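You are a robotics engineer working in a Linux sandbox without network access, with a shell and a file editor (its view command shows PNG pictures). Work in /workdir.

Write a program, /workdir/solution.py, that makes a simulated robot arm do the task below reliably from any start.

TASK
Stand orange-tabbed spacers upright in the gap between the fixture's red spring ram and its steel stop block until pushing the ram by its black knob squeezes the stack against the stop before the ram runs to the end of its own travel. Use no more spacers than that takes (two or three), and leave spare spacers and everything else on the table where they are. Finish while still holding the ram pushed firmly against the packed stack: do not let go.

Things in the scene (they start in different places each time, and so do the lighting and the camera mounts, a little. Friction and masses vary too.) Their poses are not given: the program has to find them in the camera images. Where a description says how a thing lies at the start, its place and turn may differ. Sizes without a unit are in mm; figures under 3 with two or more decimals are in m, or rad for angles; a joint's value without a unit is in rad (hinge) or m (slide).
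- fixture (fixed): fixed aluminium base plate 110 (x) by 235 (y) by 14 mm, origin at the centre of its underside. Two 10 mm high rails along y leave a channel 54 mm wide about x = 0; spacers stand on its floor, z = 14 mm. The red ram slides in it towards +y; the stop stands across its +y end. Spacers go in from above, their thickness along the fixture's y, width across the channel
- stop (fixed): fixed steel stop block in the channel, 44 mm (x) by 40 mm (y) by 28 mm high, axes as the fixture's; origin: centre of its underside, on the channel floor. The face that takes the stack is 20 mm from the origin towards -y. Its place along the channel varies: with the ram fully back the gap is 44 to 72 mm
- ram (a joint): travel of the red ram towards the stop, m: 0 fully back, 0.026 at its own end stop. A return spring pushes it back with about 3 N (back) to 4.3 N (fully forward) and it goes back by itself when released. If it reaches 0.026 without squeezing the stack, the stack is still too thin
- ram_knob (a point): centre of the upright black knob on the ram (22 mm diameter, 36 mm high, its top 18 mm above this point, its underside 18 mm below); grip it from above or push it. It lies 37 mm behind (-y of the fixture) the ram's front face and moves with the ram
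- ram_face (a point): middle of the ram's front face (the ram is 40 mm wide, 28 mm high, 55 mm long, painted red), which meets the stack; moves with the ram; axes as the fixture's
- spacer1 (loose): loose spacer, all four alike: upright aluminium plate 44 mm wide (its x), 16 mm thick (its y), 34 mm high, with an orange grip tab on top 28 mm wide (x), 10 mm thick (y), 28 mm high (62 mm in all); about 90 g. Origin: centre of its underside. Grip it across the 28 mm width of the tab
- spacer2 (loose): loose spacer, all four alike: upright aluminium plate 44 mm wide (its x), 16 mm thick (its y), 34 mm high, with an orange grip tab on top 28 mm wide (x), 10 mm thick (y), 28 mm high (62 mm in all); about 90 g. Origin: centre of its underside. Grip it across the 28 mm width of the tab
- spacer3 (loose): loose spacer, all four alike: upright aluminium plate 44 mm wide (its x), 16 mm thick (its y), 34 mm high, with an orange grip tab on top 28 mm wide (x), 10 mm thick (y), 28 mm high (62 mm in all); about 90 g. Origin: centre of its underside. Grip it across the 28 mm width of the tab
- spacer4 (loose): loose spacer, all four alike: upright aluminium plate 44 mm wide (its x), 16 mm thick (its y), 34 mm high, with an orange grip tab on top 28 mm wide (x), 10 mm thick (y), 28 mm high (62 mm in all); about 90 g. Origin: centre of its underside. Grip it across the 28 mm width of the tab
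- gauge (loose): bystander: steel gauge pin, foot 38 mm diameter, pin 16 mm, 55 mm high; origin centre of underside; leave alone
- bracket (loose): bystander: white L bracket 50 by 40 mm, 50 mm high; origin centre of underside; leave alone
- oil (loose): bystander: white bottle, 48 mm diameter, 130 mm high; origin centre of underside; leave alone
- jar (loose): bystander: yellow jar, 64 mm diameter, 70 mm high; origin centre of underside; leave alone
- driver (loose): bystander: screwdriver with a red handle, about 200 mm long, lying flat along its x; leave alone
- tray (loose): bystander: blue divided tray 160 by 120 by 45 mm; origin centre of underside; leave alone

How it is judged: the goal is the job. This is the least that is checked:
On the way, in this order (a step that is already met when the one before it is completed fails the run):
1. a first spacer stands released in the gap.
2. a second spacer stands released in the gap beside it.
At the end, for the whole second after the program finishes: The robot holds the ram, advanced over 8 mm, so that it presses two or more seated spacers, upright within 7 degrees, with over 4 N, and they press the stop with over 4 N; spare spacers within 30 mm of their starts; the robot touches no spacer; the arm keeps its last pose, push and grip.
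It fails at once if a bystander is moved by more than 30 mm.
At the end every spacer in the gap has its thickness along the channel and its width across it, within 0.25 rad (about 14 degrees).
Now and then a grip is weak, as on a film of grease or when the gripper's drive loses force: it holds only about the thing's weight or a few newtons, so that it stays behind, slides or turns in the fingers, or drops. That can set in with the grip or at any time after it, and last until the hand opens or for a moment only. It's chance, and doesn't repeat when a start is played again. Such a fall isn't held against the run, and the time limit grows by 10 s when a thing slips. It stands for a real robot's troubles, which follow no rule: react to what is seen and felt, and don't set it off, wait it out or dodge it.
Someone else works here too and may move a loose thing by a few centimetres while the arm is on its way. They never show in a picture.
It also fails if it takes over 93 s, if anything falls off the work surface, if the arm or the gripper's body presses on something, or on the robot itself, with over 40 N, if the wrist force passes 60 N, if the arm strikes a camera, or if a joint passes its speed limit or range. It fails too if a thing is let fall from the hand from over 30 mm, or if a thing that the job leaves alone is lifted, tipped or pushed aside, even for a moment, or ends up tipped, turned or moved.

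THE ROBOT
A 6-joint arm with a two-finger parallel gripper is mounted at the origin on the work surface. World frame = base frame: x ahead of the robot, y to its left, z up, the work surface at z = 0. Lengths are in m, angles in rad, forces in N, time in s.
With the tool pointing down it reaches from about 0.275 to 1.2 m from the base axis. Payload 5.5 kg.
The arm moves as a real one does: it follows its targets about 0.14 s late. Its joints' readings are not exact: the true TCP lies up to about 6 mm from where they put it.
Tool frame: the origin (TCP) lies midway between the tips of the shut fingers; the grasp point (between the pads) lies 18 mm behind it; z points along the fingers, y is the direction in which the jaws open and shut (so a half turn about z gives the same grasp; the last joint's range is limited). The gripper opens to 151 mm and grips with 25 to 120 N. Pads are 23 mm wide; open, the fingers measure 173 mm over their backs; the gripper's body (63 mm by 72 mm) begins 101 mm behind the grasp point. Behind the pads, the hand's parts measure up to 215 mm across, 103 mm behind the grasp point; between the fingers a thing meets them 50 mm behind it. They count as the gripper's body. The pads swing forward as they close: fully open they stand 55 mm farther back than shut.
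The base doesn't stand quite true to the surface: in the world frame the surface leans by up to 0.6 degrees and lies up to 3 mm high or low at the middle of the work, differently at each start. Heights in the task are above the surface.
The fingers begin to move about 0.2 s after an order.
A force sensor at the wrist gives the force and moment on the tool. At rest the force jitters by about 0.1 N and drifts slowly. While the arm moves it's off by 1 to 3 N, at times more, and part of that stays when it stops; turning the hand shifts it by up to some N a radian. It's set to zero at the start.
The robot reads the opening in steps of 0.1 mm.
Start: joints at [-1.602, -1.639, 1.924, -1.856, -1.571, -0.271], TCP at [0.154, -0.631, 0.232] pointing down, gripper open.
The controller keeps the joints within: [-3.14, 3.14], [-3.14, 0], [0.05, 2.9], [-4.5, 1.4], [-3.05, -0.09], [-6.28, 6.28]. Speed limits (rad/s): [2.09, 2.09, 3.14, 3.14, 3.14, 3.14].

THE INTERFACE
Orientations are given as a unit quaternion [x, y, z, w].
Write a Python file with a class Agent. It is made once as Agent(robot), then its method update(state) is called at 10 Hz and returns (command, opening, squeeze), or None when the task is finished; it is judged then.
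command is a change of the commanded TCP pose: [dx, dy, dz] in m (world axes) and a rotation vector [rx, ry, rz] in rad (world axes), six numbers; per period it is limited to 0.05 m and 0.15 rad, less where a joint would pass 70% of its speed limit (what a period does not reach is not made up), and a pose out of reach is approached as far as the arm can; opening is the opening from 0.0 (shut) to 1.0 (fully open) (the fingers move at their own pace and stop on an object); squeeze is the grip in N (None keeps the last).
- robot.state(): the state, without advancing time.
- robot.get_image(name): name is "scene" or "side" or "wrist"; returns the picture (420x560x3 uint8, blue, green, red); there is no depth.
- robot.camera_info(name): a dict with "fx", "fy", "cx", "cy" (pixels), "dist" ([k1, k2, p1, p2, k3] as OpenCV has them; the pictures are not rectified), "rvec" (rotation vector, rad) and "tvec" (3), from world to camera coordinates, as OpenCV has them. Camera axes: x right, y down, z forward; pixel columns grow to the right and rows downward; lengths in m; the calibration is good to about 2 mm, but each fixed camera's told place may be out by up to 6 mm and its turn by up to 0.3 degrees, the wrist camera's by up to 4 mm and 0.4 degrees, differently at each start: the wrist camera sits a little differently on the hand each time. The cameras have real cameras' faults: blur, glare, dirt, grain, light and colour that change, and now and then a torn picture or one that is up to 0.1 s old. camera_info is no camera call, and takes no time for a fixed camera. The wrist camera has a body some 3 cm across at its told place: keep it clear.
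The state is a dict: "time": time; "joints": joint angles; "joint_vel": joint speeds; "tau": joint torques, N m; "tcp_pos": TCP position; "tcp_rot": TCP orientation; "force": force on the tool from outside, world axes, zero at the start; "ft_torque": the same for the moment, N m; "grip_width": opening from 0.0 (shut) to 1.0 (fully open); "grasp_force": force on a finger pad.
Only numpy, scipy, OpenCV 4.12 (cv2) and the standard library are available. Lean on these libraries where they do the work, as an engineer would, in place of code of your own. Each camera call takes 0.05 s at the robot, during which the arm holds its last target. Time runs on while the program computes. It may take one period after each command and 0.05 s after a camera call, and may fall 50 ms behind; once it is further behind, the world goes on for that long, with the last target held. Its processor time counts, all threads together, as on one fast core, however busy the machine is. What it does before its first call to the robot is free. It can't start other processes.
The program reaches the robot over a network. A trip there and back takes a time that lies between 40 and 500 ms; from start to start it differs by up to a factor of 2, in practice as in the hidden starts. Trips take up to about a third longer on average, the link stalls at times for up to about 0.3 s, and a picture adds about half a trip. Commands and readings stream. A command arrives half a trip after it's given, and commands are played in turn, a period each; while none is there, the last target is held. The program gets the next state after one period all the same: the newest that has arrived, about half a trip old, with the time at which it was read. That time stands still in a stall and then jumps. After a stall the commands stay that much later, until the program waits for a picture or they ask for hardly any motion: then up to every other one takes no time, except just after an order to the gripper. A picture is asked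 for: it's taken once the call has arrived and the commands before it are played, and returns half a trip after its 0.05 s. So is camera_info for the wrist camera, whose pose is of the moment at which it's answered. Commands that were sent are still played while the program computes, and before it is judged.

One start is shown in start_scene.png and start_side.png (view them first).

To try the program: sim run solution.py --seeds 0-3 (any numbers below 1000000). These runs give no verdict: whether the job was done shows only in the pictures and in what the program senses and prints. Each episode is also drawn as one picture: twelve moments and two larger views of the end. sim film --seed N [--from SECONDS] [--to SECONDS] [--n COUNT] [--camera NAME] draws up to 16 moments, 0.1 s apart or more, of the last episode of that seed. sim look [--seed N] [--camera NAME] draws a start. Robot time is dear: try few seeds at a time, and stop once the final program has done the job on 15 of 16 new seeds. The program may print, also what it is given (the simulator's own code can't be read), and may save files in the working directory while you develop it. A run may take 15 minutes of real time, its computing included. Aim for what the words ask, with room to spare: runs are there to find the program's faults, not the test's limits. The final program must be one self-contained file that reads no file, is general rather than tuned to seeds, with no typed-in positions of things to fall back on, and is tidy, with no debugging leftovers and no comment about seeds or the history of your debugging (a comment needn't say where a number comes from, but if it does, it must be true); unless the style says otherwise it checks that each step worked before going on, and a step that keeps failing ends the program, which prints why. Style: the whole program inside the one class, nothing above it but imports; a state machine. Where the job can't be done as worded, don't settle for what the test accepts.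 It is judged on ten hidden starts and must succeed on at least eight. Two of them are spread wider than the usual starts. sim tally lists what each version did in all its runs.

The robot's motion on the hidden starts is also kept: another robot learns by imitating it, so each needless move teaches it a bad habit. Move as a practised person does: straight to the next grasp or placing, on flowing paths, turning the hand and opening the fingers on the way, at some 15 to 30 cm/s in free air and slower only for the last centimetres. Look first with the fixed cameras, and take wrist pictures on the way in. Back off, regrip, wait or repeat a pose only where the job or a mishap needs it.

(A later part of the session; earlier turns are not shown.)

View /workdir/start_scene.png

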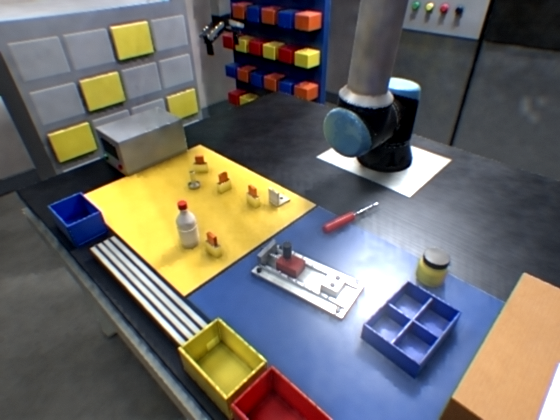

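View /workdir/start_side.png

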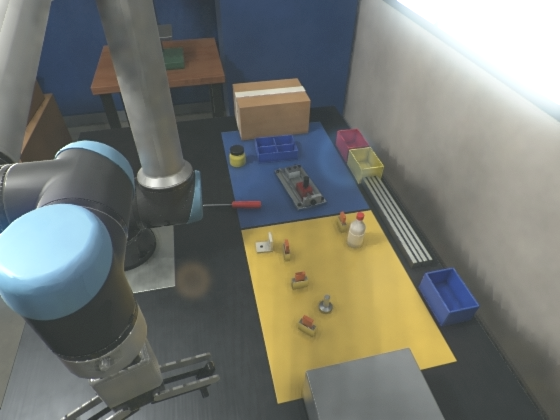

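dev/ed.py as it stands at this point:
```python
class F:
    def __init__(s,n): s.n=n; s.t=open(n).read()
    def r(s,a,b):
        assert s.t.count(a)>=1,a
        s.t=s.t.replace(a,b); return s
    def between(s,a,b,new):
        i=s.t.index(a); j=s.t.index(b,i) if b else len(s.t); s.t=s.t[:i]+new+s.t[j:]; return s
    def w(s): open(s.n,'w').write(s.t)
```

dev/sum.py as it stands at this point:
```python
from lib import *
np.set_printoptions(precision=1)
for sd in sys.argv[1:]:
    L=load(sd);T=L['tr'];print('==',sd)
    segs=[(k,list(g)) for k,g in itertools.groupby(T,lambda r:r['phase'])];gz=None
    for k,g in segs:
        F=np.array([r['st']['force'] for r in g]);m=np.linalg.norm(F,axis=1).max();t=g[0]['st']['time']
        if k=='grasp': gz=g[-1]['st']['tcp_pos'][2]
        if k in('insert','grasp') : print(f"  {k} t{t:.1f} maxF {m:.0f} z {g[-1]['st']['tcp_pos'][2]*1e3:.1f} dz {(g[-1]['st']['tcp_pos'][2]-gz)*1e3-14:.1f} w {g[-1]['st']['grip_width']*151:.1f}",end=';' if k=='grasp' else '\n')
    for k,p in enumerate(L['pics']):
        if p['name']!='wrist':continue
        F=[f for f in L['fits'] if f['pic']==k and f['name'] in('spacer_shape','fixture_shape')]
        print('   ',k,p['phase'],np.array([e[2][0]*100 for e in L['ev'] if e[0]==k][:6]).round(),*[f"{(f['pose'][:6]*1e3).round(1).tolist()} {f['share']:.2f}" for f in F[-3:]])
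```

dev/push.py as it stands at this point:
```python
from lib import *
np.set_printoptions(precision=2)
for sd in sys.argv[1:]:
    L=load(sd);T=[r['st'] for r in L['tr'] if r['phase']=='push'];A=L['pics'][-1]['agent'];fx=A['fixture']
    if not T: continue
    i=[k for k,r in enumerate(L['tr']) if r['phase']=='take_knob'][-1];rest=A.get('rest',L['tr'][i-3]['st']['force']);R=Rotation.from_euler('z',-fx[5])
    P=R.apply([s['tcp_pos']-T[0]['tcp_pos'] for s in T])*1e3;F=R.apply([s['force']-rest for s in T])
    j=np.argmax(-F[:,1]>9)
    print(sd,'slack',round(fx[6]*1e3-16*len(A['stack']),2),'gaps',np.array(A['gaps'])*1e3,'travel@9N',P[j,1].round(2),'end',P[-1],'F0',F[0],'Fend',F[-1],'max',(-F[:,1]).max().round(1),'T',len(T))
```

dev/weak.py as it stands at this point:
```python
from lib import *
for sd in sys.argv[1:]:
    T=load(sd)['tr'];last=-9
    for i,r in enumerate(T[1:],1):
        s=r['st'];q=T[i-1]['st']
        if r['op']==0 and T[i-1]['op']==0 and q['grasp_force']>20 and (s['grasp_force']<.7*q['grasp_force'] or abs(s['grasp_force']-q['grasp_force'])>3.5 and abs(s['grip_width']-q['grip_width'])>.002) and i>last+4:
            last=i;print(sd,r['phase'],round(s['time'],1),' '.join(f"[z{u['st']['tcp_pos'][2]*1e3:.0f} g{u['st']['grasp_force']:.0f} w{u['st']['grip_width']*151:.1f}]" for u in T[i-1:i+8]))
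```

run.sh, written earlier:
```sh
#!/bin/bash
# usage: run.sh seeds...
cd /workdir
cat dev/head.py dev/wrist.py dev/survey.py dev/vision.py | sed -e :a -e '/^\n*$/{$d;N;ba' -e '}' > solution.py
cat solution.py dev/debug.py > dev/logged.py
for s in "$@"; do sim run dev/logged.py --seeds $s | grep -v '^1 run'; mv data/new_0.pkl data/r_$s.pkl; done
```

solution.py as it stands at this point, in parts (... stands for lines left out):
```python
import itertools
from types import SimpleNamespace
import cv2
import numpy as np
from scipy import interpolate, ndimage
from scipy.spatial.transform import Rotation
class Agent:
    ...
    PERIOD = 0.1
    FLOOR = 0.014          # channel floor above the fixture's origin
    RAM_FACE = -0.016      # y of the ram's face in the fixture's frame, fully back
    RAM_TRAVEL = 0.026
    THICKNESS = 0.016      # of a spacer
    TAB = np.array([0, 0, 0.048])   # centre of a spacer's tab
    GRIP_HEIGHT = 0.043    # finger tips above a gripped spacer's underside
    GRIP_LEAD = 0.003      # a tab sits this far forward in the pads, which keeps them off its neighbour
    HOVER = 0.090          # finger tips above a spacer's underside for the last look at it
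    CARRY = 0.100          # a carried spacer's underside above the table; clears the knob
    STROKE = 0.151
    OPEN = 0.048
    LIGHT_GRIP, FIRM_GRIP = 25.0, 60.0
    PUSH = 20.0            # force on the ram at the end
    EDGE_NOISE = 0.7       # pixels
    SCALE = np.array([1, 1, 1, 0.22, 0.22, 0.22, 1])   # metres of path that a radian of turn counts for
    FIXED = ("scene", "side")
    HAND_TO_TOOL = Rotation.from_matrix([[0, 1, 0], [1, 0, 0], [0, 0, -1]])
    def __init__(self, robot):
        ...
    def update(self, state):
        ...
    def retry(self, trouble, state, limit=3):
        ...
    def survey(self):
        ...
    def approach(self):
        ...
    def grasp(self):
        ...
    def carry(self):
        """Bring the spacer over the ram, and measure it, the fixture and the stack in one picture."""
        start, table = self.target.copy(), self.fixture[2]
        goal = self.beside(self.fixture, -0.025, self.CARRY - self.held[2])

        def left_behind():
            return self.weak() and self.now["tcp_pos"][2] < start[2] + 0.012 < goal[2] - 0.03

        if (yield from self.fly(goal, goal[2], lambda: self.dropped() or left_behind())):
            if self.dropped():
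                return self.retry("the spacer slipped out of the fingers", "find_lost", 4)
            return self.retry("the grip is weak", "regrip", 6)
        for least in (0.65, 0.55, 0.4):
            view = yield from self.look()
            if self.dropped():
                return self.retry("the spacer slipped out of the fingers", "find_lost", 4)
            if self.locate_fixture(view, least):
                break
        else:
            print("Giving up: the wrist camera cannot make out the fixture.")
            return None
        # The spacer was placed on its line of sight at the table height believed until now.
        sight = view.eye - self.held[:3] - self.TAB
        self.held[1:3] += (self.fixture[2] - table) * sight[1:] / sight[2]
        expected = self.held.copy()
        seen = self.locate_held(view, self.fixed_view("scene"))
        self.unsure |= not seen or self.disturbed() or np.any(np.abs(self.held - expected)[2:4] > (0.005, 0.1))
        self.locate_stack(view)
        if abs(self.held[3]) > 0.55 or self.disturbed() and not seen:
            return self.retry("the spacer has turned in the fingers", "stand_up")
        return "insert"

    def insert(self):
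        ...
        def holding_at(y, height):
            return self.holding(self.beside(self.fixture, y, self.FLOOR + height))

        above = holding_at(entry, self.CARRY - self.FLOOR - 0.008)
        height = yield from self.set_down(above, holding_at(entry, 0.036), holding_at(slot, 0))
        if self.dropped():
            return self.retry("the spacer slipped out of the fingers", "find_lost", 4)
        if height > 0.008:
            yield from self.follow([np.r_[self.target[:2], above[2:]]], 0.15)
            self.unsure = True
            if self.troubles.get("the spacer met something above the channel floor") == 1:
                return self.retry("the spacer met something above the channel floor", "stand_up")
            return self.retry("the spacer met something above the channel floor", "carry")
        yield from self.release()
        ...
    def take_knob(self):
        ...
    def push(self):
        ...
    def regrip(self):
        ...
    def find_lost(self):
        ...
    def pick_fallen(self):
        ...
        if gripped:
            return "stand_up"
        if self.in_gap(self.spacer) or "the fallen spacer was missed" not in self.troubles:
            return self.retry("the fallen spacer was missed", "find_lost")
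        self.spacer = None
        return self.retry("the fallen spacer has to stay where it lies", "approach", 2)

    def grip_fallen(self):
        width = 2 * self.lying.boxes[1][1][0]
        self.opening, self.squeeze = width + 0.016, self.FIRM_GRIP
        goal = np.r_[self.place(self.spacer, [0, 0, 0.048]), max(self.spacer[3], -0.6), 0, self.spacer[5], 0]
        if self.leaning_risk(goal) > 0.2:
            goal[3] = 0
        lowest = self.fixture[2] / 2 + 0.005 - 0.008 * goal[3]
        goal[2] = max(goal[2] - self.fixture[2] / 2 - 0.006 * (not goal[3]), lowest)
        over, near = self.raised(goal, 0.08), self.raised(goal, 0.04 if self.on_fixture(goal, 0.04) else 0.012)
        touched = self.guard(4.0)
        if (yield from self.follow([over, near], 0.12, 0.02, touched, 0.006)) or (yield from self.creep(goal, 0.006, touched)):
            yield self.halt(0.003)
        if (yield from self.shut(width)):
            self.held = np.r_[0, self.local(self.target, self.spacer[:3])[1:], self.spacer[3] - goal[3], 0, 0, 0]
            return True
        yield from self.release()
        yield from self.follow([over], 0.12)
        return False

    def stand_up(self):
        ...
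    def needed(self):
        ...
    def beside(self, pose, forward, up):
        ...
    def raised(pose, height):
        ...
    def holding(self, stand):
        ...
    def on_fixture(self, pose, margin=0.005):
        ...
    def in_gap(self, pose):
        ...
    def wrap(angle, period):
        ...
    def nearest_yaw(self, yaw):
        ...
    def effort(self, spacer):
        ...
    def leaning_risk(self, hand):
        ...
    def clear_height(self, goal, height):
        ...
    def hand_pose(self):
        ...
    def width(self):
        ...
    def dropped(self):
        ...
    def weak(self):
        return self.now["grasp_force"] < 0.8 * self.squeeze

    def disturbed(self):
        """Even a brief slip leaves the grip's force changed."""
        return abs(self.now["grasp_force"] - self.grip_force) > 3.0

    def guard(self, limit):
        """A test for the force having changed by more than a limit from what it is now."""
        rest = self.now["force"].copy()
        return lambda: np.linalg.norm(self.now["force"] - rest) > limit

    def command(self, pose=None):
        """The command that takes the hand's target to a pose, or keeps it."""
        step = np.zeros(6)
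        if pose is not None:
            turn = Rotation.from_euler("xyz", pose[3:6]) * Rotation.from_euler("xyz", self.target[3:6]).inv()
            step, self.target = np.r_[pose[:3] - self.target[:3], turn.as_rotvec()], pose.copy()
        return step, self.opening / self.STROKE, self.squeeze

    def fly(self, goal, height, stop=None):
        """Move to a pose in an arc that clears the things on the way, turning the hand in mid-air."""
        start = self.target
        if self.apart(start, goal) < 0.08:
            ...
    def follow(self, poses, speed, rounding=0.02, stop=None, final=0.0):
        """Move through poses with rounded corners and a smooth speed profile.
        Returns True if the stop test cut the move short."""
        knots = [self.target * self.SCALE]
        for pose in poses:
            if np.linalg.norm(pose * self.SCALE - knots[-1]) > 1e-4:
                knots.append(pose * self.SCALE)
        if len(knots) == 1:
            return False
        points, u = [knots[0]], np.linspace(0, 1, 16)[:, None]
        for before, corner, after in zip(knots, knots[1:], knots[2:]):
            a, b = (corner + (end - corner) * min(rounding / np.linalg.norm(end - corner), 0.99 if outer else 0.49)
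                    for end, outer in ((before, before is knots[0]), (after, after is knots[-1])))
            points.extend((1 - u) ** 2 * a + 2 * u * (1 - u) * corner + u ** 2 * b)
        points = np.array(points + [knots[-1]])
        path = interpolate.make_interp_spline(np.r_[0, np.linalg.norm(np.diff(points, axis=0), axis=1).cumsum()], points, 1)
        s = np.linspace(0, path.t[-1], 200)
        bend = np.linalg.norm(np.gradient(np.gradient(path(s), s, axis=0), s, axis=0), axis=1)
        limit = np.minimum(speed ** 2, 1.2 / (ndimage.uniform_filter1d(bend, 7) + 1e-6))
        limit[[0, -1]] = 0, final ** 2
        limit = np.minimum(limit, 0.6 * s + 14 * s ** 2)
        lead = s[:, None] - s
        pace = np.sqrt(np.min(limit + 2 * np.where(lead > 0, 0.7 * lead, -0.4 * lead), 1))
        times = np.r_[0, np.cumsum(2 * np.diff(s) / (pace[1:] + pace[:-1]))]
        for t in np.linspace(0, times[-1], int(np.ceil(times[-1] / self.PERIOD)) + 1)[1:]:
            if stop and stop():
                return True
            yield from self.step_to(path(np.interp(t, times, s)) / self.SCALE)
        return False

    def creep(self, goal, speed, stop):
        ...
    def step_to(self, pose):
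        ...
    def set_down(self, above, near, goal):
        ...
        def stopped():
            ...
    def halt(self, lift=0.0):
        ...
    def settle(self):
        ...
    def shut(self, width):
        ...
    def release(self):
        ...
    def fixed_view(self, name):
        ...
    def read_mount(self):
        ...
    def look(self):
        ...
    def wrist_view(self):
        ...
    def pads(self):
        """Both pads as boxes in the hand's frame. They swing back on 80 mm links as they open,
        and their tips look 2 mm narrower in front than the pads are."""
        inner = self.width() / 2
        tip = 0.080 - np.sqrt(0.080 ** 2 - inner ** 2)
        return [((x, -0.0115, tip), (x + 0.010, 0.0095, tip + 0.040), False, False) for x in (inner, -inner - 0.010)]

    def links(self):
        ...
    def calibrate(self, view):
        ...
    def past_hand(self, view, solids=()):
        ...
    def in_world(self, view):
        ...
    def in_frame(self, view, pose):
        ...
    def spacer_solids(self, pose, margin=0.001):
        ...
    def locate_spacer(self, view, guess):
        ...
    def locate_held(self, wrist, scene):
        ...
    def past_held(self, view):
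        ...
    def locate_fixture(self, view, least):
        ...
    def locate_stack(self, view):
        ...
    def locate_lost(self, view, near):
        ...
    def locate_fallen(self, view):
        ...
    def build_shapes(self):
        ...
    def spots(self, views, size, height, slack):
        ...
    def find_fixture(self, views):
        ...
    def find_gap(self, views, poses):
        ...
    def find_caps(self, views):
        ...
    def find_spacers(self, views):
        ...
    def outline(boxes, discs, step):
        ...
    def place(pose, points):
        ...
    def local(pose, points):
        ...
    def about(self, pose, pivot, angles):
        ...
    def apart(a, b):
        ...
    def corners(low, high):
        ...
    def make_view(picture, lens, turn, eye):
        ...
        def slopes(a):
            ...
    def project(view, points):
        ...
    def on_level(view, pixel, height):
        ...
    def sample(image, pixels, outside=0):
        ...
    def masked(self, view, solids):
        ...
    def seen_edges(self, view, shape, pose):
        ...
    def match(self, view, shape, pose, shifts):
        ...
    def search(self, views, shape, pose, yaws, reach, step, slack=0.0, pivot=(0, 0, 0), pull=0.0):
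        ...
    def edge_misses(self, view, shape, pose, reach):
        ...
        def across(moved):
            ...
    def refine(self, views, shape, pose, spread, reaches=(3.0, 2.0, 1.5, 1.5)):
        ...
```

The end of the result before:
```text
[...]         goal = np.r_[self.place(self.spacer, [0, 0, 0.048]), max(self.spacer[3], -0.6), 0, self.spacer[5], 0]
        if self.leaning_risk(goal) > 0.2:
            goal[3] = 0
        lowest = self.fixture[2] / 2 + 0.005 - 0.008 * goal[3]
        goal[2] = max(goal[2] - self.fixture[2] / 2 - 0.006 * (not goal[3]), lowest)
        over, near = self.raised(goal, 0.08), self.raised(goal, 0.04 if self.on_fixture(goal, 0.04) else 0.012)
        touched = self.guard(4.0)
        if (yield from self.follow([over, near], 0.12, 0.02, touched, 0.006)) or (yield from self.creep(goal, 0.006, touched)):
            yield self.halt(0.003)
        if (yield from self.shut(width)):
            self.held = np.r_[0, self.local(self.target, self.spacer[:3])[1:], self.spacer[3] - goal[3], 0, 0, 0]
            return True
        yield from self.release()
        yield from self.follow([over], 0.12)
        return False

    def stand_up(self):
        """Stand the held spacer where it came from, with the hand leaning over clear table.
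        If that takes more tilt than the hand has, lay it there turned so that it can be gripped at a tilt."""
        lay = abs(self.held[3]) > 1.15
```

```bash
cd /workdir/dev; python3 - <<'E'
from ed import F
f=F('head.py')
f.between("        # The spacer was placed on its line","        self.locate_stack(view)",'''        # The wrist camera fixes the spacer's line of sight; its height along it comes from the table's.
        sight = view.eye - self.held[:3] - self.TAB
        sight = np.r_[0, sight[1:] / sight[2], np.zeros(4)]
        self.held = expected = self.held + (self.fixture[2] - table) * sight
        seen = self.locate_held(view, self.fixed_view("scene"))
        slide, swing = (expected - self.held)[2:4]
        self.unsure |= not seen or self.disturbed() or not -0.008 < slide < 0.004 or abs(swing) > 0.1
        if not self.unsure:
            self.held = self.held + 0.6 * slide * sight
            self.held[3] = 0
''')
f.between('    def guard(','    def command','''    def guard(self, limit):
        """A test for whether the force has, at any time it was asked, changed by more than a limit from now."""
        rest, tripped = self.now["force"].copy(), False

        def test():
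            nonlocal tripped
            tripped = tripped or np.linalg.norm(self.now["force"] - rest) > limit
            return tripped

        return test

''')
f.r('''            if self.troubles.get("the spacer met something above the channel floor") == 1:
                return self.retry("the spacer met something above the channel floor", "stand_up")
            return self.retry("the spacer met something above the channel floor", "carry")
''','''            trouble = "the spacer met something above the channel floor"
            return self.retry(trouble, "stand_up" if self.troubles.get(trouble) == 1 else "carry")
''')
f.r('''    def grip_fallen(self):
''','''    def grip_fallen(self):
        """Come down on the fallen spacer's tab by feel, keeping the tips off the table, and tell whether it is gripped."""
''')
f.r('''        limit = np.minimum(limit, 0.6 * s + 14 * s ** 2)
''','''        limit = np.minimum(limit, 0.6 * s + 14 * s ** 2)   # start gently
''').r("        limit = np.minimum(speed ** 2,","        # Squared speeds, held down by bends and then by what speeding up and braking allow.\n        limit = np.minimum(speed ** 2,")
f.r('''        """Move through poses with rounded corners and a smooth speed profile.
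''','''        """Move through poses with rounded corners and a smooth speed profile that ends at a final speed.
''')
f.w()
F('wrist.py').r("They swing back on 80 mm links as they open,","They swing back as on 80 mm links when they open,").w()
E
./run.sh; sed -n '345,640p' ../solution.py; ./run.sh 30 31 32 33 34 35 | grep -v drawn;  python3 sum.py 30 31 32 33 34 35; python3 push.py 30 31 32 33 34 35; python3 weak.py 30 31 32 33 34 35
```

```text
        stands = [np.r_[self.home[:2], self.fixture[2], 0, 0, self.fixture[5] + turn, 0] for turn in np.pi / 8 * np.arange(-8, 8)]
        stand = min(stands, key=lambda pose: 0.02 * abs(pose[5] - self.target[5]) + self.leaning_risk(
            np.r_[pose[:3], -0.6, pose[4:]] if lay else self.holding(pose)))
        if lay:
            stand = self.beside(stand, -0.031, self.lying.boxes[0][1][1])
            stand[3] = -np.pi / 2
        goal = self.holding(stand)
        rise, over = (np.r_[pose[:2], self.clear_height(goal, 0.15), 0, 0, pose[5:]] for pose in (self.target, goal))
        rise[3], self.unsure = self.target[3], True
        if not (yield from self.follow([rise, over, self.raised(goal, 0.08)], 0.2, 0.03, self.dropped)):
            yield from self.set_down(self.target, self.raised(goal, 0.016), goal)
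        if self.dropped():
            return self.retry("the spacer slipped out of the fingers", "find_lost", 4)
        if not lay and self.gripped < 0.018:
            stand[5] += np.pi / 2
        yield from self.release()
        yield from self.follow([np.r_[self.target[:2], 0.10, self.target[3:]], np.r_[goal[:2], 0.11, 0, goal[4:]]], 0.15)
        self.spacer = stand
        return "pick_fallen" if lay else "approach"

    # ------------------------------------------------------------------ planning

    def needed(self):
        """Three spacers when two would surely be too thin; in a close case the push decides."""
        return 3 if self.too_thin or self.fixture[6] - 2 * self.THICKNESS > self.RAM_TRAVEL + 0.0002 else 2

    def beside(self, pose, forward, up):
        """The level pose that lies forward (along its y) and up from a pose."""
        return np.r_[self.place(pose, [0, forward, up]), 0, 0, pose[5], 0]

    @staticmethod
    def raised(pose, height):
        return pose + np.array([0, 0, height, 0, 0, 0, 0])

    def holding(self, stand):
        """The hand's pose that has the held spacer at a pose."""
        pose = np.r_[stand[:3], stand[3] - self.held[3], 0, stand[5], 0]
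        return np.r_[self.place(pose, -self.held[:3]), pose[3:]]

    def on_fixture(self, pose, margin=0.005):
        return bool(np.all(np.abs(self.local(self.fixture, pose[:3])[:2]) < np.add((0.055, 0.1175), margin)))

    def in_gap(self, pose):
        x, y, _ = self.local(self.fixture, pose[:3])
        return abs(x) < 0.035 and -0.005 < y - self.RAM_FACE < self.fixture[6] + 0.005

    @staticmethod
    def wrap(angle, period):
        return (angle + period / 2) % period - period / 2

    def nearest_yaw(self, yaw):
        """Of a spacer's two equal yaws, the one that takes less turning from here to it and on to the fixture."""
        middle = self.fixture[5] + np.clip((self.target[5] - self.fixture[5]) / 2, -0.8, 0.8)
        return middle + self.wrap(yaw - middle, np.pi)

    def effort(self, spacer):
        """The length of the trip for a spacer, plus a penalty for whatever crowds the hand there."""
        trip = self.apart(spacer, self.target) + self.apart(spacer, self.fixture)
        trip += 0.1 * abs(self.nearest_yaw(spacer[5]) - self.fixture[5])
        crowd = [(other, (0.065, 0.040)) for other in self.loose if other is not spacer]
        crowd += [(bottle, (0.115, 0.075)) for bottle in self.tall]
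        crowd += [(self.place(self.fixture, [x, -0.110, 0]), (0.065, 0.040)) for x in (-0.03, 0, 0.03)]
        for other, room in crowd:
            trip += 5 * max(0, 1 - np.linalg.norm(self.local(spacer, other[:3])[:2] / room))
        return trip

    def leaning_risk(self, hand):
        """How near a tilted hand comes to other things, and its wrist to the arm's base."""
        body = self.place(hand, np.outer([0.05, 0.10, 0.15, 0.20, 0.30], [0, 0, 1]))
        tops = [np.r_[other[:2], 0.06] for other in self.loose] + self.tall + [self.place(self.fixture, [0, -0.05, 0.08])]
        risk = sum(10 * max(0, 0.12 - np.linalg.norm(body - top, axis=1).min()) for top in tops)
        return risk + 20 * max(0, 0.40 - np.hypot(*body[-1, :2]))

    def clear_height(self, goal, height):
        """The given height for the straight way to a goal, or more if that passes something tall."""
        line = goal[:2] - self.target[:2]
        for bottle in self.tall:
            along = (bottle[:2] - self.target[:2]) @ line / (line @ line + 1e-9)
            if 0 < along < 1 and self.apart(bottle, self.target[:2] + along * line) < 0.075:
                return max(height, 0.150 if self.held is None else 0.195)
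        return height

    # ------------------------------------------------------------------ motion

    def hand_pose(self):
        turn = Rotation.from_quat(self.now["tcp_rot"]) * self.HAND_TO_TOOL.inv()
        pose = np.r_[self.now["tcp_pos"], turn.as_euler("xyz"), 0]
        near = -np.pi / 4 if self.target is None else self.target[5]
        pose[5] = near + self.wrap(pose[5] - near, 2 * np.pi)
        return pose

    def width(self):
        return self.now["grip_width"] * self.STROKE

    def dropped(self):
        return self.width() < self.gripped - 0.004

    def weak(self):
        return self.now["grasp_force"] < 0.8 * self.squeeze

    def disturbed(self):
        """Even a brief slip leaves the grip's force changed."""
        return abs(self.now["grasp_force"] - self.grip_force) > 3.0

    def guard(self, limit):
        """A test for whether the force has, at any time it was asked, changed by more than a limit from now."""
        rest, tripped = self.now["force"].copy(), False

        def test():
            nonlocal tripped
            tripped = tripped or np.linalg.norm(self.now["force"] - rest) > limit
            return tripped

        return test

    def command(self, pose=None):
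        """The command that takes the hand's target to a pose, or keeps it."""
        step = np.zeros(6)
        if pose is not None:
            turn = Rotation.from_euler("xyz", pose[3:6]) * Rotation.from_euler("xyz", self.target[3:6]).inv()
            step, self.target = np.r_[pose[:3] - self.target[:3], turn.as_rotvec()], pose.copy()
        return step, self.opening / self.STROKE, self.squeeze

    def fly(self, goal, height, stop=None):
        """Move to a pose in an arc that clears the things on the way, turning the hand in mid-air."""
        start = self.target
        if self.apart(start, goal) < 0.08:
            over = np.r_[start[:2], max(start[2], goal[2]), start[3:]]
            return (yield from self.follow([over, goal], 0.2, 0.02, stop))
        height = self.clear_height(goal, height)
        rise, fall = start.copy(), goal.copy()
        rise[2] = max(start[2], height)
        fall[2] = max(goal[2], height, (start[2] + goal[2]) / 2)
        return (yield from self.follow([rise, fall, goal], 0.30, 0.06, stop))

    def follow(self, poses, speed, rounding=0.02, stop=None, final=0.0):
        """Move through poses with rounded corners and a smooth speed profile that ends at a final speed.
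        Returns True if the stop test cut the move short."""
        knots = [self.target * self.SCALE]
        for pose in poses:
            if np.linalg.norm(pose * self.SCALE - knots[-1]) > 1e-4:
                knots.append(pose * self.SCALE)
        if len(knots) == 1:
            return False
        points, u = [knots[0]], np.linspace(0, 1, 16)[:, None]
        for before, corner, after in zip(knots, knots[1:], knots[2:]):
            a, b = (corner + (end - corner) * min(rounding / np.linalg.norm(end - corner), 0.99 if outer else 0.49)
                    for end, outer in ((before, before is knots[0]), (after, after is knots[-1])))
            points.extend((1 - u) ** 2 * a + 2 * u * (1 - u) * corner + u ** 2 * b)
        points = np.array(points + [knots[-1]])
        path = interpolate.make_interp_spline(np.r_[0, np.linalg.norm(np.diff(points, axis=0), axis=1).cumsum()], points, 1)
        s = np.linspace(0, path.t[-1], 200)
        bend = np.linalg.norm(np.gradient(np.gradient(path(s), s, axis=0), s, axis=0), axis=1)
        # Squared speeds, held down by bends and then by what speeding up and braking allow.
        limit = np.minimum(speed ** 2, 1.2 / (ndimage.uniform_filter1d(bend, 7) + 1e-6))
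        limit[[0, -1]] = 0, final ** 2
        limit = np.minimum(limit, 0.6 * s + 14 * s ** 2)   # start gently
        lead = s[:, None] - s
        pace = np.sqrt(np.min(limit + 2 * np.where(lead > 0, 0.7 * lead, -0.4 * lead), 1))
        times = np.r_[0, np.cumsum(2 * np.diff(s) / (pace[1:] + pace[:-1]))]
        for t in np.linspace(0, times[-1], int(np.ceil(times[-1] / self.PERIOD)) + 1)[1:]:
            if stop and stop():
                return True
            yield from self.step_to(path(np.interp(t, times, s)) / self.SCALE)
        return False

    def creep(self, goal, speed, stop):
        """Edge towards a pose until the stop test holds."""
        count = max(1, round(np.linalg.norm(goal[:3] - self.target[:3]) / (speed * self.PERIOD)))
        for pose in np.linspace(self.target, goal, count + 1)[1:]:
            if stop():
                return True
            yield from self.step_to(pose)
        return stop()

    def step_to(self, pose):
        """One command, then a pause for as long as no fresh reading arrives."""
        read = self.now["time"]
        yield self.command(pose)
        while self.now["time"] == read:
            yield self.command()

    def set_down(self, above, near, goal):
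        """Lower the held spacer by way of two poses until it is felt to stand: the last millimetres slowly,
        or everything below the second pose if the grip has been disturbed. Returns how far above the goal it stopped."""
        slow = 0.010 if self.squeeze == self.LIGHT_GRIP else 0.006
        just_above, bumped = self.raised(goal, 0.008), self.guard(6.0)

        def stopped():
            return self.dropped() or bumped()

        if not self.unsure:
            self.unsure = yield from self.follow([above, near, just_above], 0.15, 0.02, lambda: stopped() or self.disturbed(), slow)
            if self.unsure:
                yield self.halt()
        way = [pose for pose in (above, near) if pose[2] < self.target[2] + 1e-3]
        if not stopped() and not (yield from self.follow(way, 0.12, 0.02, stopped, slow)):
            touched = self.guard(2.5)
            for pose in (just_above, self.raised(goal, -0.006)):
                if pose[2] < self.target[2] - 1e-3 and (yield from self.creep(pose, slow, lambda: stopped() or touched())):
                    break
        yield self.halt()
        return self.target[2] - goal[2]

    def halt(self, lift=0.0):
        """The command that gives up whatever descent the arm has not yet made."""
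        return self.command(self.raised(self.target, max(0, self.now["tcp_pos"][2] - self.target[2]) + lift))

    def settle(self):
        """Wait for the arm to catch up with its target; if it never does, adopt where it is."""
        for _ in range(15):
            if np.linalg.norm((self.hand_pose() - self.target) * self.SCALE) < 0.0012:
                return
            yield self.command()
        self.target = self.hand_pose()

    def shut(self, width):
        """Shut the fingers and tell whether they stopped on something of a width; the pads give a little."""
        self.opening = 0.0
        start = self.width()
        for _ in range(20):
            before, read = self.width(), self.now["time"]
            yield self.command()
            if self.now["time"] > read and self.width() < start - 0.001 and before - self.width() < 0.0005:
                break
        self.gripped, self.grip_force, self.unsure = self.width(), self.now["grasp_force"], False
        return -0.007 < self.gripped - width < 0.003

    def release(self):
        self.opening, self.held = self.OPEN, None
        for _ in range(20):
            yield self.command()
            if self.width() > self.OPEN - 0.012:
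                break

    # ------------------------------------------------------------------ cameras

    def fixed_view(self, name):
        """A fixed camera's view, shifted to agree with what is known of the fixture's place."""
        lens = self.robot.camera_info(name)
        turn = Rotation.from_rotvec(lens["rvec"]).as_matrix().T
        eye = -turn @ lens["tvec"]
        if self.fixture is not None:
            eye += self.fixture[:3] - self.seen_from[name]
        return self.make_view(self.robot.get_image(name), lens, turn, eye)

    def read_mount(self):
        lens = self.robot.camera_info("wrist")
        turn, hand = Rotation.from_rotvec(lens["rvec"]).inv(), self.hand_pose()
        self.mount = SimpleNamespace(lens=lens, turn=(Rotation.from_euler("xyz", hand[3:6]).inv() * turn).as_matrix(),
                                     eye=self.local(hand, -turn.apply(lens["tvec"])), shift=np.zeros(3))

    def look(self):
        """A wrist view, taken once the arm has come to rest."""
        yield from self.settle()
        return self.wrist_view()

    def wrist_view(self):
        """The wrist camera's view in the hand's frame."""
        picture = self.robot.get_image("wrist")
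        self.now = self.robot.state()
        view = self.make_view(picture, self.mount.lens, self.mount.turn, self.mount.eye)
        if self.width() > self.OPEN - 0.002 and len(self.pad_fits) < 3:
            self.calibrate(view)
        view.eye = view.eye + self.mount.shift
        return view

    def pads(self):
        """Both pads as boxes in the hand's frame. They swing back as on 80 mm links when they open,
        and their tips look 2 mm narrower in front than the pads are."""
        inner = self.width() / 2
        tip = 0.080 - np.sqrt(0.080 ** 2 - inner ** 2)
        return [((x, -0.0115, tip), (x + 0.010, 0.0095, tip + 0.040), False, False) for x in (inner, -inner - 0.010)]

    def links(self):
        """Solids that enclose the hand behind its pads."""
        inner = self.width() / 2
        return [self.corners((-0.05, -0.02, 0.110), (0.05, 0.020, 0.2))] + [
            np.array([(side * x, y, z) for y in (-0.018, 0.018)
                      for x, z in ((inner + 0.009, 0.045), (inner + 0.047, 0.045), (0.006, 0.125), (0.045, 0.125))])
            for side in (-1, 1)]

    def calibrate(self, view):
        """Correct the wrist camera's place by where it sees the pads."""
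        shape, view = self.outline(self.pads(), [], 0.002), self.masked(view, self.links())
        pose, _ = self.search([view], shape, np.zeros(7), [0], 0.008, 0.001)
        pose, share = self.refine([view], shape, pose, (0.002, 0.002, 0, 0, 0, 0, 0), (2.0, 1.5))
        if share > 0.3:
            self.pad_fits.append(pose[:3])
            self.mount.shift = -np.median(self.pad_fits, 0)

    def past_hand(self, view, solids=()):
        """The view with the hand, and any other solids in its frame, masked out."""
        pads = [self.corners(np.subtract(low, 0.001), np.add(high, 0.001)) for low, high, _, _ in self.pads()]
        return self.masked(view, [*pads, *self.links(), *solids])

seed 30: ran (26.57 s, 1.12 s of it while the program computed)
  peaks (forces smoothed over 0.04 s; joint_speed as a share of its limit): {'wrist_N': 24.14, 'joint_speed': 0.41}
  printed:
    Done: 2 spacers squeezed, ram at 19.1 mm, pushed with 21 N.
    END 25.2 gaps [49.5 49.3] n 2 F [ -0.1 -21.5   1.3]
seed 31: ran (26.52 s, 0.38 s of it while the program computed)
  peaks (forces smoothed over 0.04 s; joint_speed as a share of its limit): {'wrist_N': 30.69, 'joint_speed': 0.45}; upsets: ['spacer1 was moved 18 mm at 7.1 s']
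  printed:
    Done: 2 spacers squeezed, ram at 13.7 mm, pushed with 21 N.
    END 25.1 gaps [44.6 44.8] n 2 F [ -1.8 -21.4   0.3]
seed 32: ran (35.78 s, 1.02 s of it while the program computed)
  peaks (forces smoothed over 0.04 s; joint_speed as a share of its limit): {'wrist_N': 42.1, 'joint_speed': 0.27}
  printed:
    Done: 3 spacers squeezed, ram at 17.7 mm, pushed with 21 N.
    END 34.4 gaps [64.7 65.  64.3] n 3 F [ -1.9 -20.9  -0.1]
seed 33: ran (25.29 s, 0.61 s of it while the program computed)
  peaks (forces smoothed over 0.04 s; joint_speed as a share of its limit): {'wrist_N': 23.24, 'joint_speed': 0.33}; upsets: ['spacer1 was moved 18 mm at 7.1 s']
  printed:
    Done: 2 spacers squeezed, ram at 24.8 mm, pushed with 22 N.
    END 23.9 gaps [56.9 55.8] n 2 F [ -2.  -22.2   0.6]
seed 34: ran (27.46 s, 1.23 s of it while the program computed)
  peaks (forces smoothed over 0.04 s; joint_speed as a share of its limit): {'wrist_N': 19.78, 'joint_speed': 0.4}
  printed:
    Done: 2 spacers squeezed, ram at 13.7 mm, pushed with 19 N.
    END 26.1 gaps [44.2 44.5] n 2 F [  3.5 -18.7  -2.3]
seed 35: ran (28.42 s, 0.68 s of it while the program computed)
  peaks (forces smoothed over 0.04 s; joint_speed as a share of its limit): {'wrist_N': 23.19, 'joint_speed': 0.44}; upsets: ['spacer1 was moved 22 mm at 2.8 s']
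  printed:
    16.1 s: the grip is weak; next: regrip.
    Done: 2 spacers squeezed, ram at 20.1 mm, pushed with 21 N.
    END 27.1 gaps [50.5 50.8] n 2 F [  0.3 -21.1   0.2]
== 30
  grasp t5.2 maxF 17 z 43.3 dz -14.0 w 26.5;  insert t9.4 maxF 21 z 56.3 dz -1.0 w 30.3
  grasp t14.6 maxF 3 z 38.8 dz -14.0 w 26.6;  insert t18.6 maxF 25 z 51.8 dz -1.1 w 31.7
    2 approach [29. 62.] [470.1, -196.8, 0.0, 0.0, 0.0, -138.1] 0.85
    3 carry [61.] [624.5, 140.4, -8.9, -1.2, 1.7, -15.6] 0.86 [0.0, 1.5, -49.5, 15.9, 0.0, 0.0] 0.76
    5 approach [35. 60.] [569.0, -108.3, -8.9, 0.0, 0.0, 948.3] 0.68
    6 carry [] [624.5, 140.2, -9.0, -2.0, 2.6, -15.1] 0.89 [0.0, 4.6, -44.5, 20.0, 0.0, 0.0] 0.66 [-0.4, 24.5, 14.0, 0.0, 0.0, -1.4] 0.61
    8 take_knob [63.] [0.4, 2.5, 14.0, 0.0, 0.0, 5.0] 0.54
== 31
  grasp t4.3 maxF 14 z 43.3 dz -14.0 w 26.5;  insert t8.9 maxF 23 z 60.3 dz 3.0 w 30.1
  grasp t14.3 maxF 20 z 43.1 dz -14.0 w 26.6;  insert t18.6 maxF 32 z 57.3 dz 0.2 w 30.3
    2 approach [29. 64.] [399.2, -360.4, 0.0, 0.0, 0.0, 74.0] 0.70
    3 carry [63.] [545.3, 137.6, -0.4, 0.6, -3.9, -28.2] 0.85 [0.0, 2.4, -43.6, -5.6, 0.0, 0.0] 0.59
    5 approach [28. 60.] [592.7, -64.3, -0.4, 0.0, 0.0, 1468.0] 0.67
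    6 carry [] [545.4, 137.6, -0.2, 1.5, -5.8, -29.5] 0.90 [0.0, 2.3, -39.8, -14.1, 0.0, 0.0] 0.61 [0.5, 18.1, 14.0, 0.0, 0.0, -2.6] 0.56
    8 take_knob [33.] [0.7, -2.8, 14.0, 0.0, 0.0, 7.4] 0.74
== 32
  grasp t5.1 maxF 19 z 43.3 dz -14.0 w 26.6;  insert t8.8 maxF 24 z 57.2 dz -0.1 w 31.6
  grasp t14.1 maxF 19 z 42.5 dz -14.0 w 26.6;  insert t17.8 maxF 4 z 54.5 dz -2.0 w 26.6
  grasp t23.3 maxF 20 z 42.7 dz -14.0 w 26.6;  insert t27.2 maxF 44 z 56.7 dz -0.0 w 35.5
    2 approach [37. 63.] [521.6, -180.7, 0.0, 0.0, 0.0, -381.6] 0.74
    3 carry [70.] [508.7, 69.9, -1.6, 2.6, 2.7, -124.4] 0.79 [0.0, 2.4, -44.6, 5.6, 0.0, 0.0] 0.67
    5 approach [37. 62.] [593.8, -230.4, -1.6, 0.0, 0.0, -162.2] 0.67
    6 carry [] [508.7, 69.7, -1.1, 3.8, 4.2, -124.0] 0.88 [0.0, 3.1, -43.8, 13.8, 0.0, 0.0] 0.60 [-0.2, 39.7, 14.0, 0.0, 0.0, -18.9] 0.61
    8 approach [36. 61.] [454.0, -223.1, -1.1, 0.0, 0.0, -886.9] 0.73
    9 carry [] [508.8, 70.1, -1.9, 5.6, 5.7, -123.8] 0.85 [0.0, 3.4, -44.0, 9.8, 0.0, 0.0] 0.62 [-0.6, 20.7, 14.0, 0.0, 0.0, -28.3] 0.65
    11 take_knob [54.] [0.6, -1.8, 14.0, 0.0, 0.0, -21.8] 0.75
== 33
  grasp t4.1 maxF 14 z 43.1 dz -14.0 w 26.7;  insert t8.4 maxF 22 z 54.6 dz -2.5 w 31.6
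  grasp t13.6 maxF 13 z 39.6 dz -14.0 w 26.7;  insert t17.5 maxF 24 z 53.9 dz 0.3 w 32.9
    2 approach [24. 74.] [320.5, -359.5, 0.0, 0.0, 0.0, -480.0] 0.79
    3 carry [62.] [500.2, 84.1, -7.0, 1.5, 3.0, -169.7] 0.85 [0.0, 3.0, -43.9, 5.8, 0.0, 0.0] 0.78
    5 approach [35. 68.] [549.4, -94.8, -7.0, 0.0, 0.0, -1310.1] 0.82
    6 carry [] [500.1, 83.9, -6.8, 1.9, 6.9, -169.8] 0.84 [0.0, 4.3, -41.7, 21.4, 0.0, 0.0] 0.72 [0.1, 31.7, 14.0, 0.0, 0.0, -0.7] 0.74
    8 take_knob [73.] [0.8, 9.2, 14.0, 0.0, 0.0, 14.1] 0.77
== 34
  grasp t6.1 maxF 3 z 43.3 dz -14.0 w 26.3;  insert t10.0 maxF 19 z 57.0 dz -0.3 w 29.0
  grasp t15.2 maxF 3 z 39.5 dz -14.0 w 26.5;  insert t19.5 maxF 3 z 53.5 dz -0.0 w 29.1
    2 approach [36. 65.] [505.7, -158.4, 0.0, 0.0, 0.0, 514.4] 0.85
    3 carry [68.] [673.6, 9.4, -7.6, 4.3, -0.5, 207.7] 0.86 [0.0, 1.6, -49.6, 13.0, 0.0, 0.0] 0.75
    5 approach [36. 66.] [646.2, -208.0, -7.6, 0.0, 0.0, 1236.4] 0.87
    6 carry [] [673.4, 9.4, -7.8, 7.9, -2.1, 206.2] 0.90 [0.0, 3.5, -47.5, 22.4, 0.0, 0.0] 0.77 [0.6, 19.0, 14.0, 0.0, 0.0, 17.8] 0.65
    8 take_knob [47.] [0.2, -3.1, 14.0, 0.0, 0.0, -0.3] 0.77
== 35
  grasp t5.3 maxF 17 z 43.3 dz -14.0 w 26.5;  insert t8.9 maxF 2 z 58.5 dz 1.2 w 32.5
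  grasp t14.2 maxF 4 z 42.1 dz -14.0 w 26.5;  insert t20.6 maxF 26 z 57.2 dz 1.1 w 31.6
    2 approach [34. 61.] [499.3, -34.4, 0.0, 0.0, 0.0, 101.3] 0.67
    3 carry [66.] [501.8, 162.4, -2.3, -0.5, 2.5, -164.1] 0.84 [0.0, 2.6, -42.0, -15.7, 0.0, 0.0] 0.66
    5 approach [33. 62.] [458.3, -113.3, -2.3, 0.0, 0.0, 1015.9] 0.72
    6 carry [] [501.8, 162.2, -1.9, -0.2, 3.5, -164.1] 0.87 [0.0, 3.0, -41.2, -5.3, 0.0, 0.0] 0.70 [-1.1, 24.8, 14.0, 0.0, 0.0, 3.1] 0.71
    8 take_knob [69.] [0.0, 2.5, 14.0, 0.0, 0.0, -3.2] 0.82
30 slack 17.41 gaps [49.48 49.34] travel@9N 18.86 end [-0.08 19.07  0.07] F0 [-0.25  0.45  7.5 ] Fend [  0.04 -20.97   1.54] max 21.0 T 21
31 slack 12.68 gaps [44.59 44.77] travel@9N 13.42 end [-0.23 13.67  0.25] F0 [-4.45  0.34 11.33] Fend [ -0.59 -20.91   0.73] max 20.9 T 19
32 slack 16.66 gaps [64.73 64.96 64.28] travel@9N 17.43 end [-0.19 17.69  0.18] F0 [-0.6   1.26  8.63] Fend [  0.65 -21.14  -0.06] max 21.1 T 20
33 slack 24.37 gaps [56.94 55.79] travel@9N 24.61 end [-0.07 24.83  0.07] F0 [5.75 1.35 5.03] Fend [  1.24 -21.84   1.35] max 21.8 T 20
34 slack 12.32 gaps [44.19 44.45] travel@9N 13.58 end [-0.05 13.73  0.23] F0 [-3.01  2.92  9.66] Fend [  0.44 -18.96  -3.55] max 19.0 T 20
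35 slack 18.67 gaps [50.53 50.8 ] travel@9N 19.8 end [ 0.09 20.06  0.26] F0 [8.3  0.   3.56] Fend [  3.57 -20.94   1.1 ] max 20.9 T 21
35 insert 11.2 [z60 g25 w26.5] [z59 g10 w27.4] [z58 g9 w27.5] [z58 g9 w27.5] [z58 g9 w27.5] [z58 g0 w32.5] [z59 g0 w47.3] [z59 g0 w48.0] [z59 g0 w48.0]
35 regrip 16.1 [z42 g26 w26.5] [z42 g14 w27.3] [z43 g12 w27.3] [z45 g11 w27.3] [z46 g11 w27.3] [z45 g11 w27.3] [z45 g11 w27.3] [z44 g12 w27.3] [z43 g12 w27.3]
```

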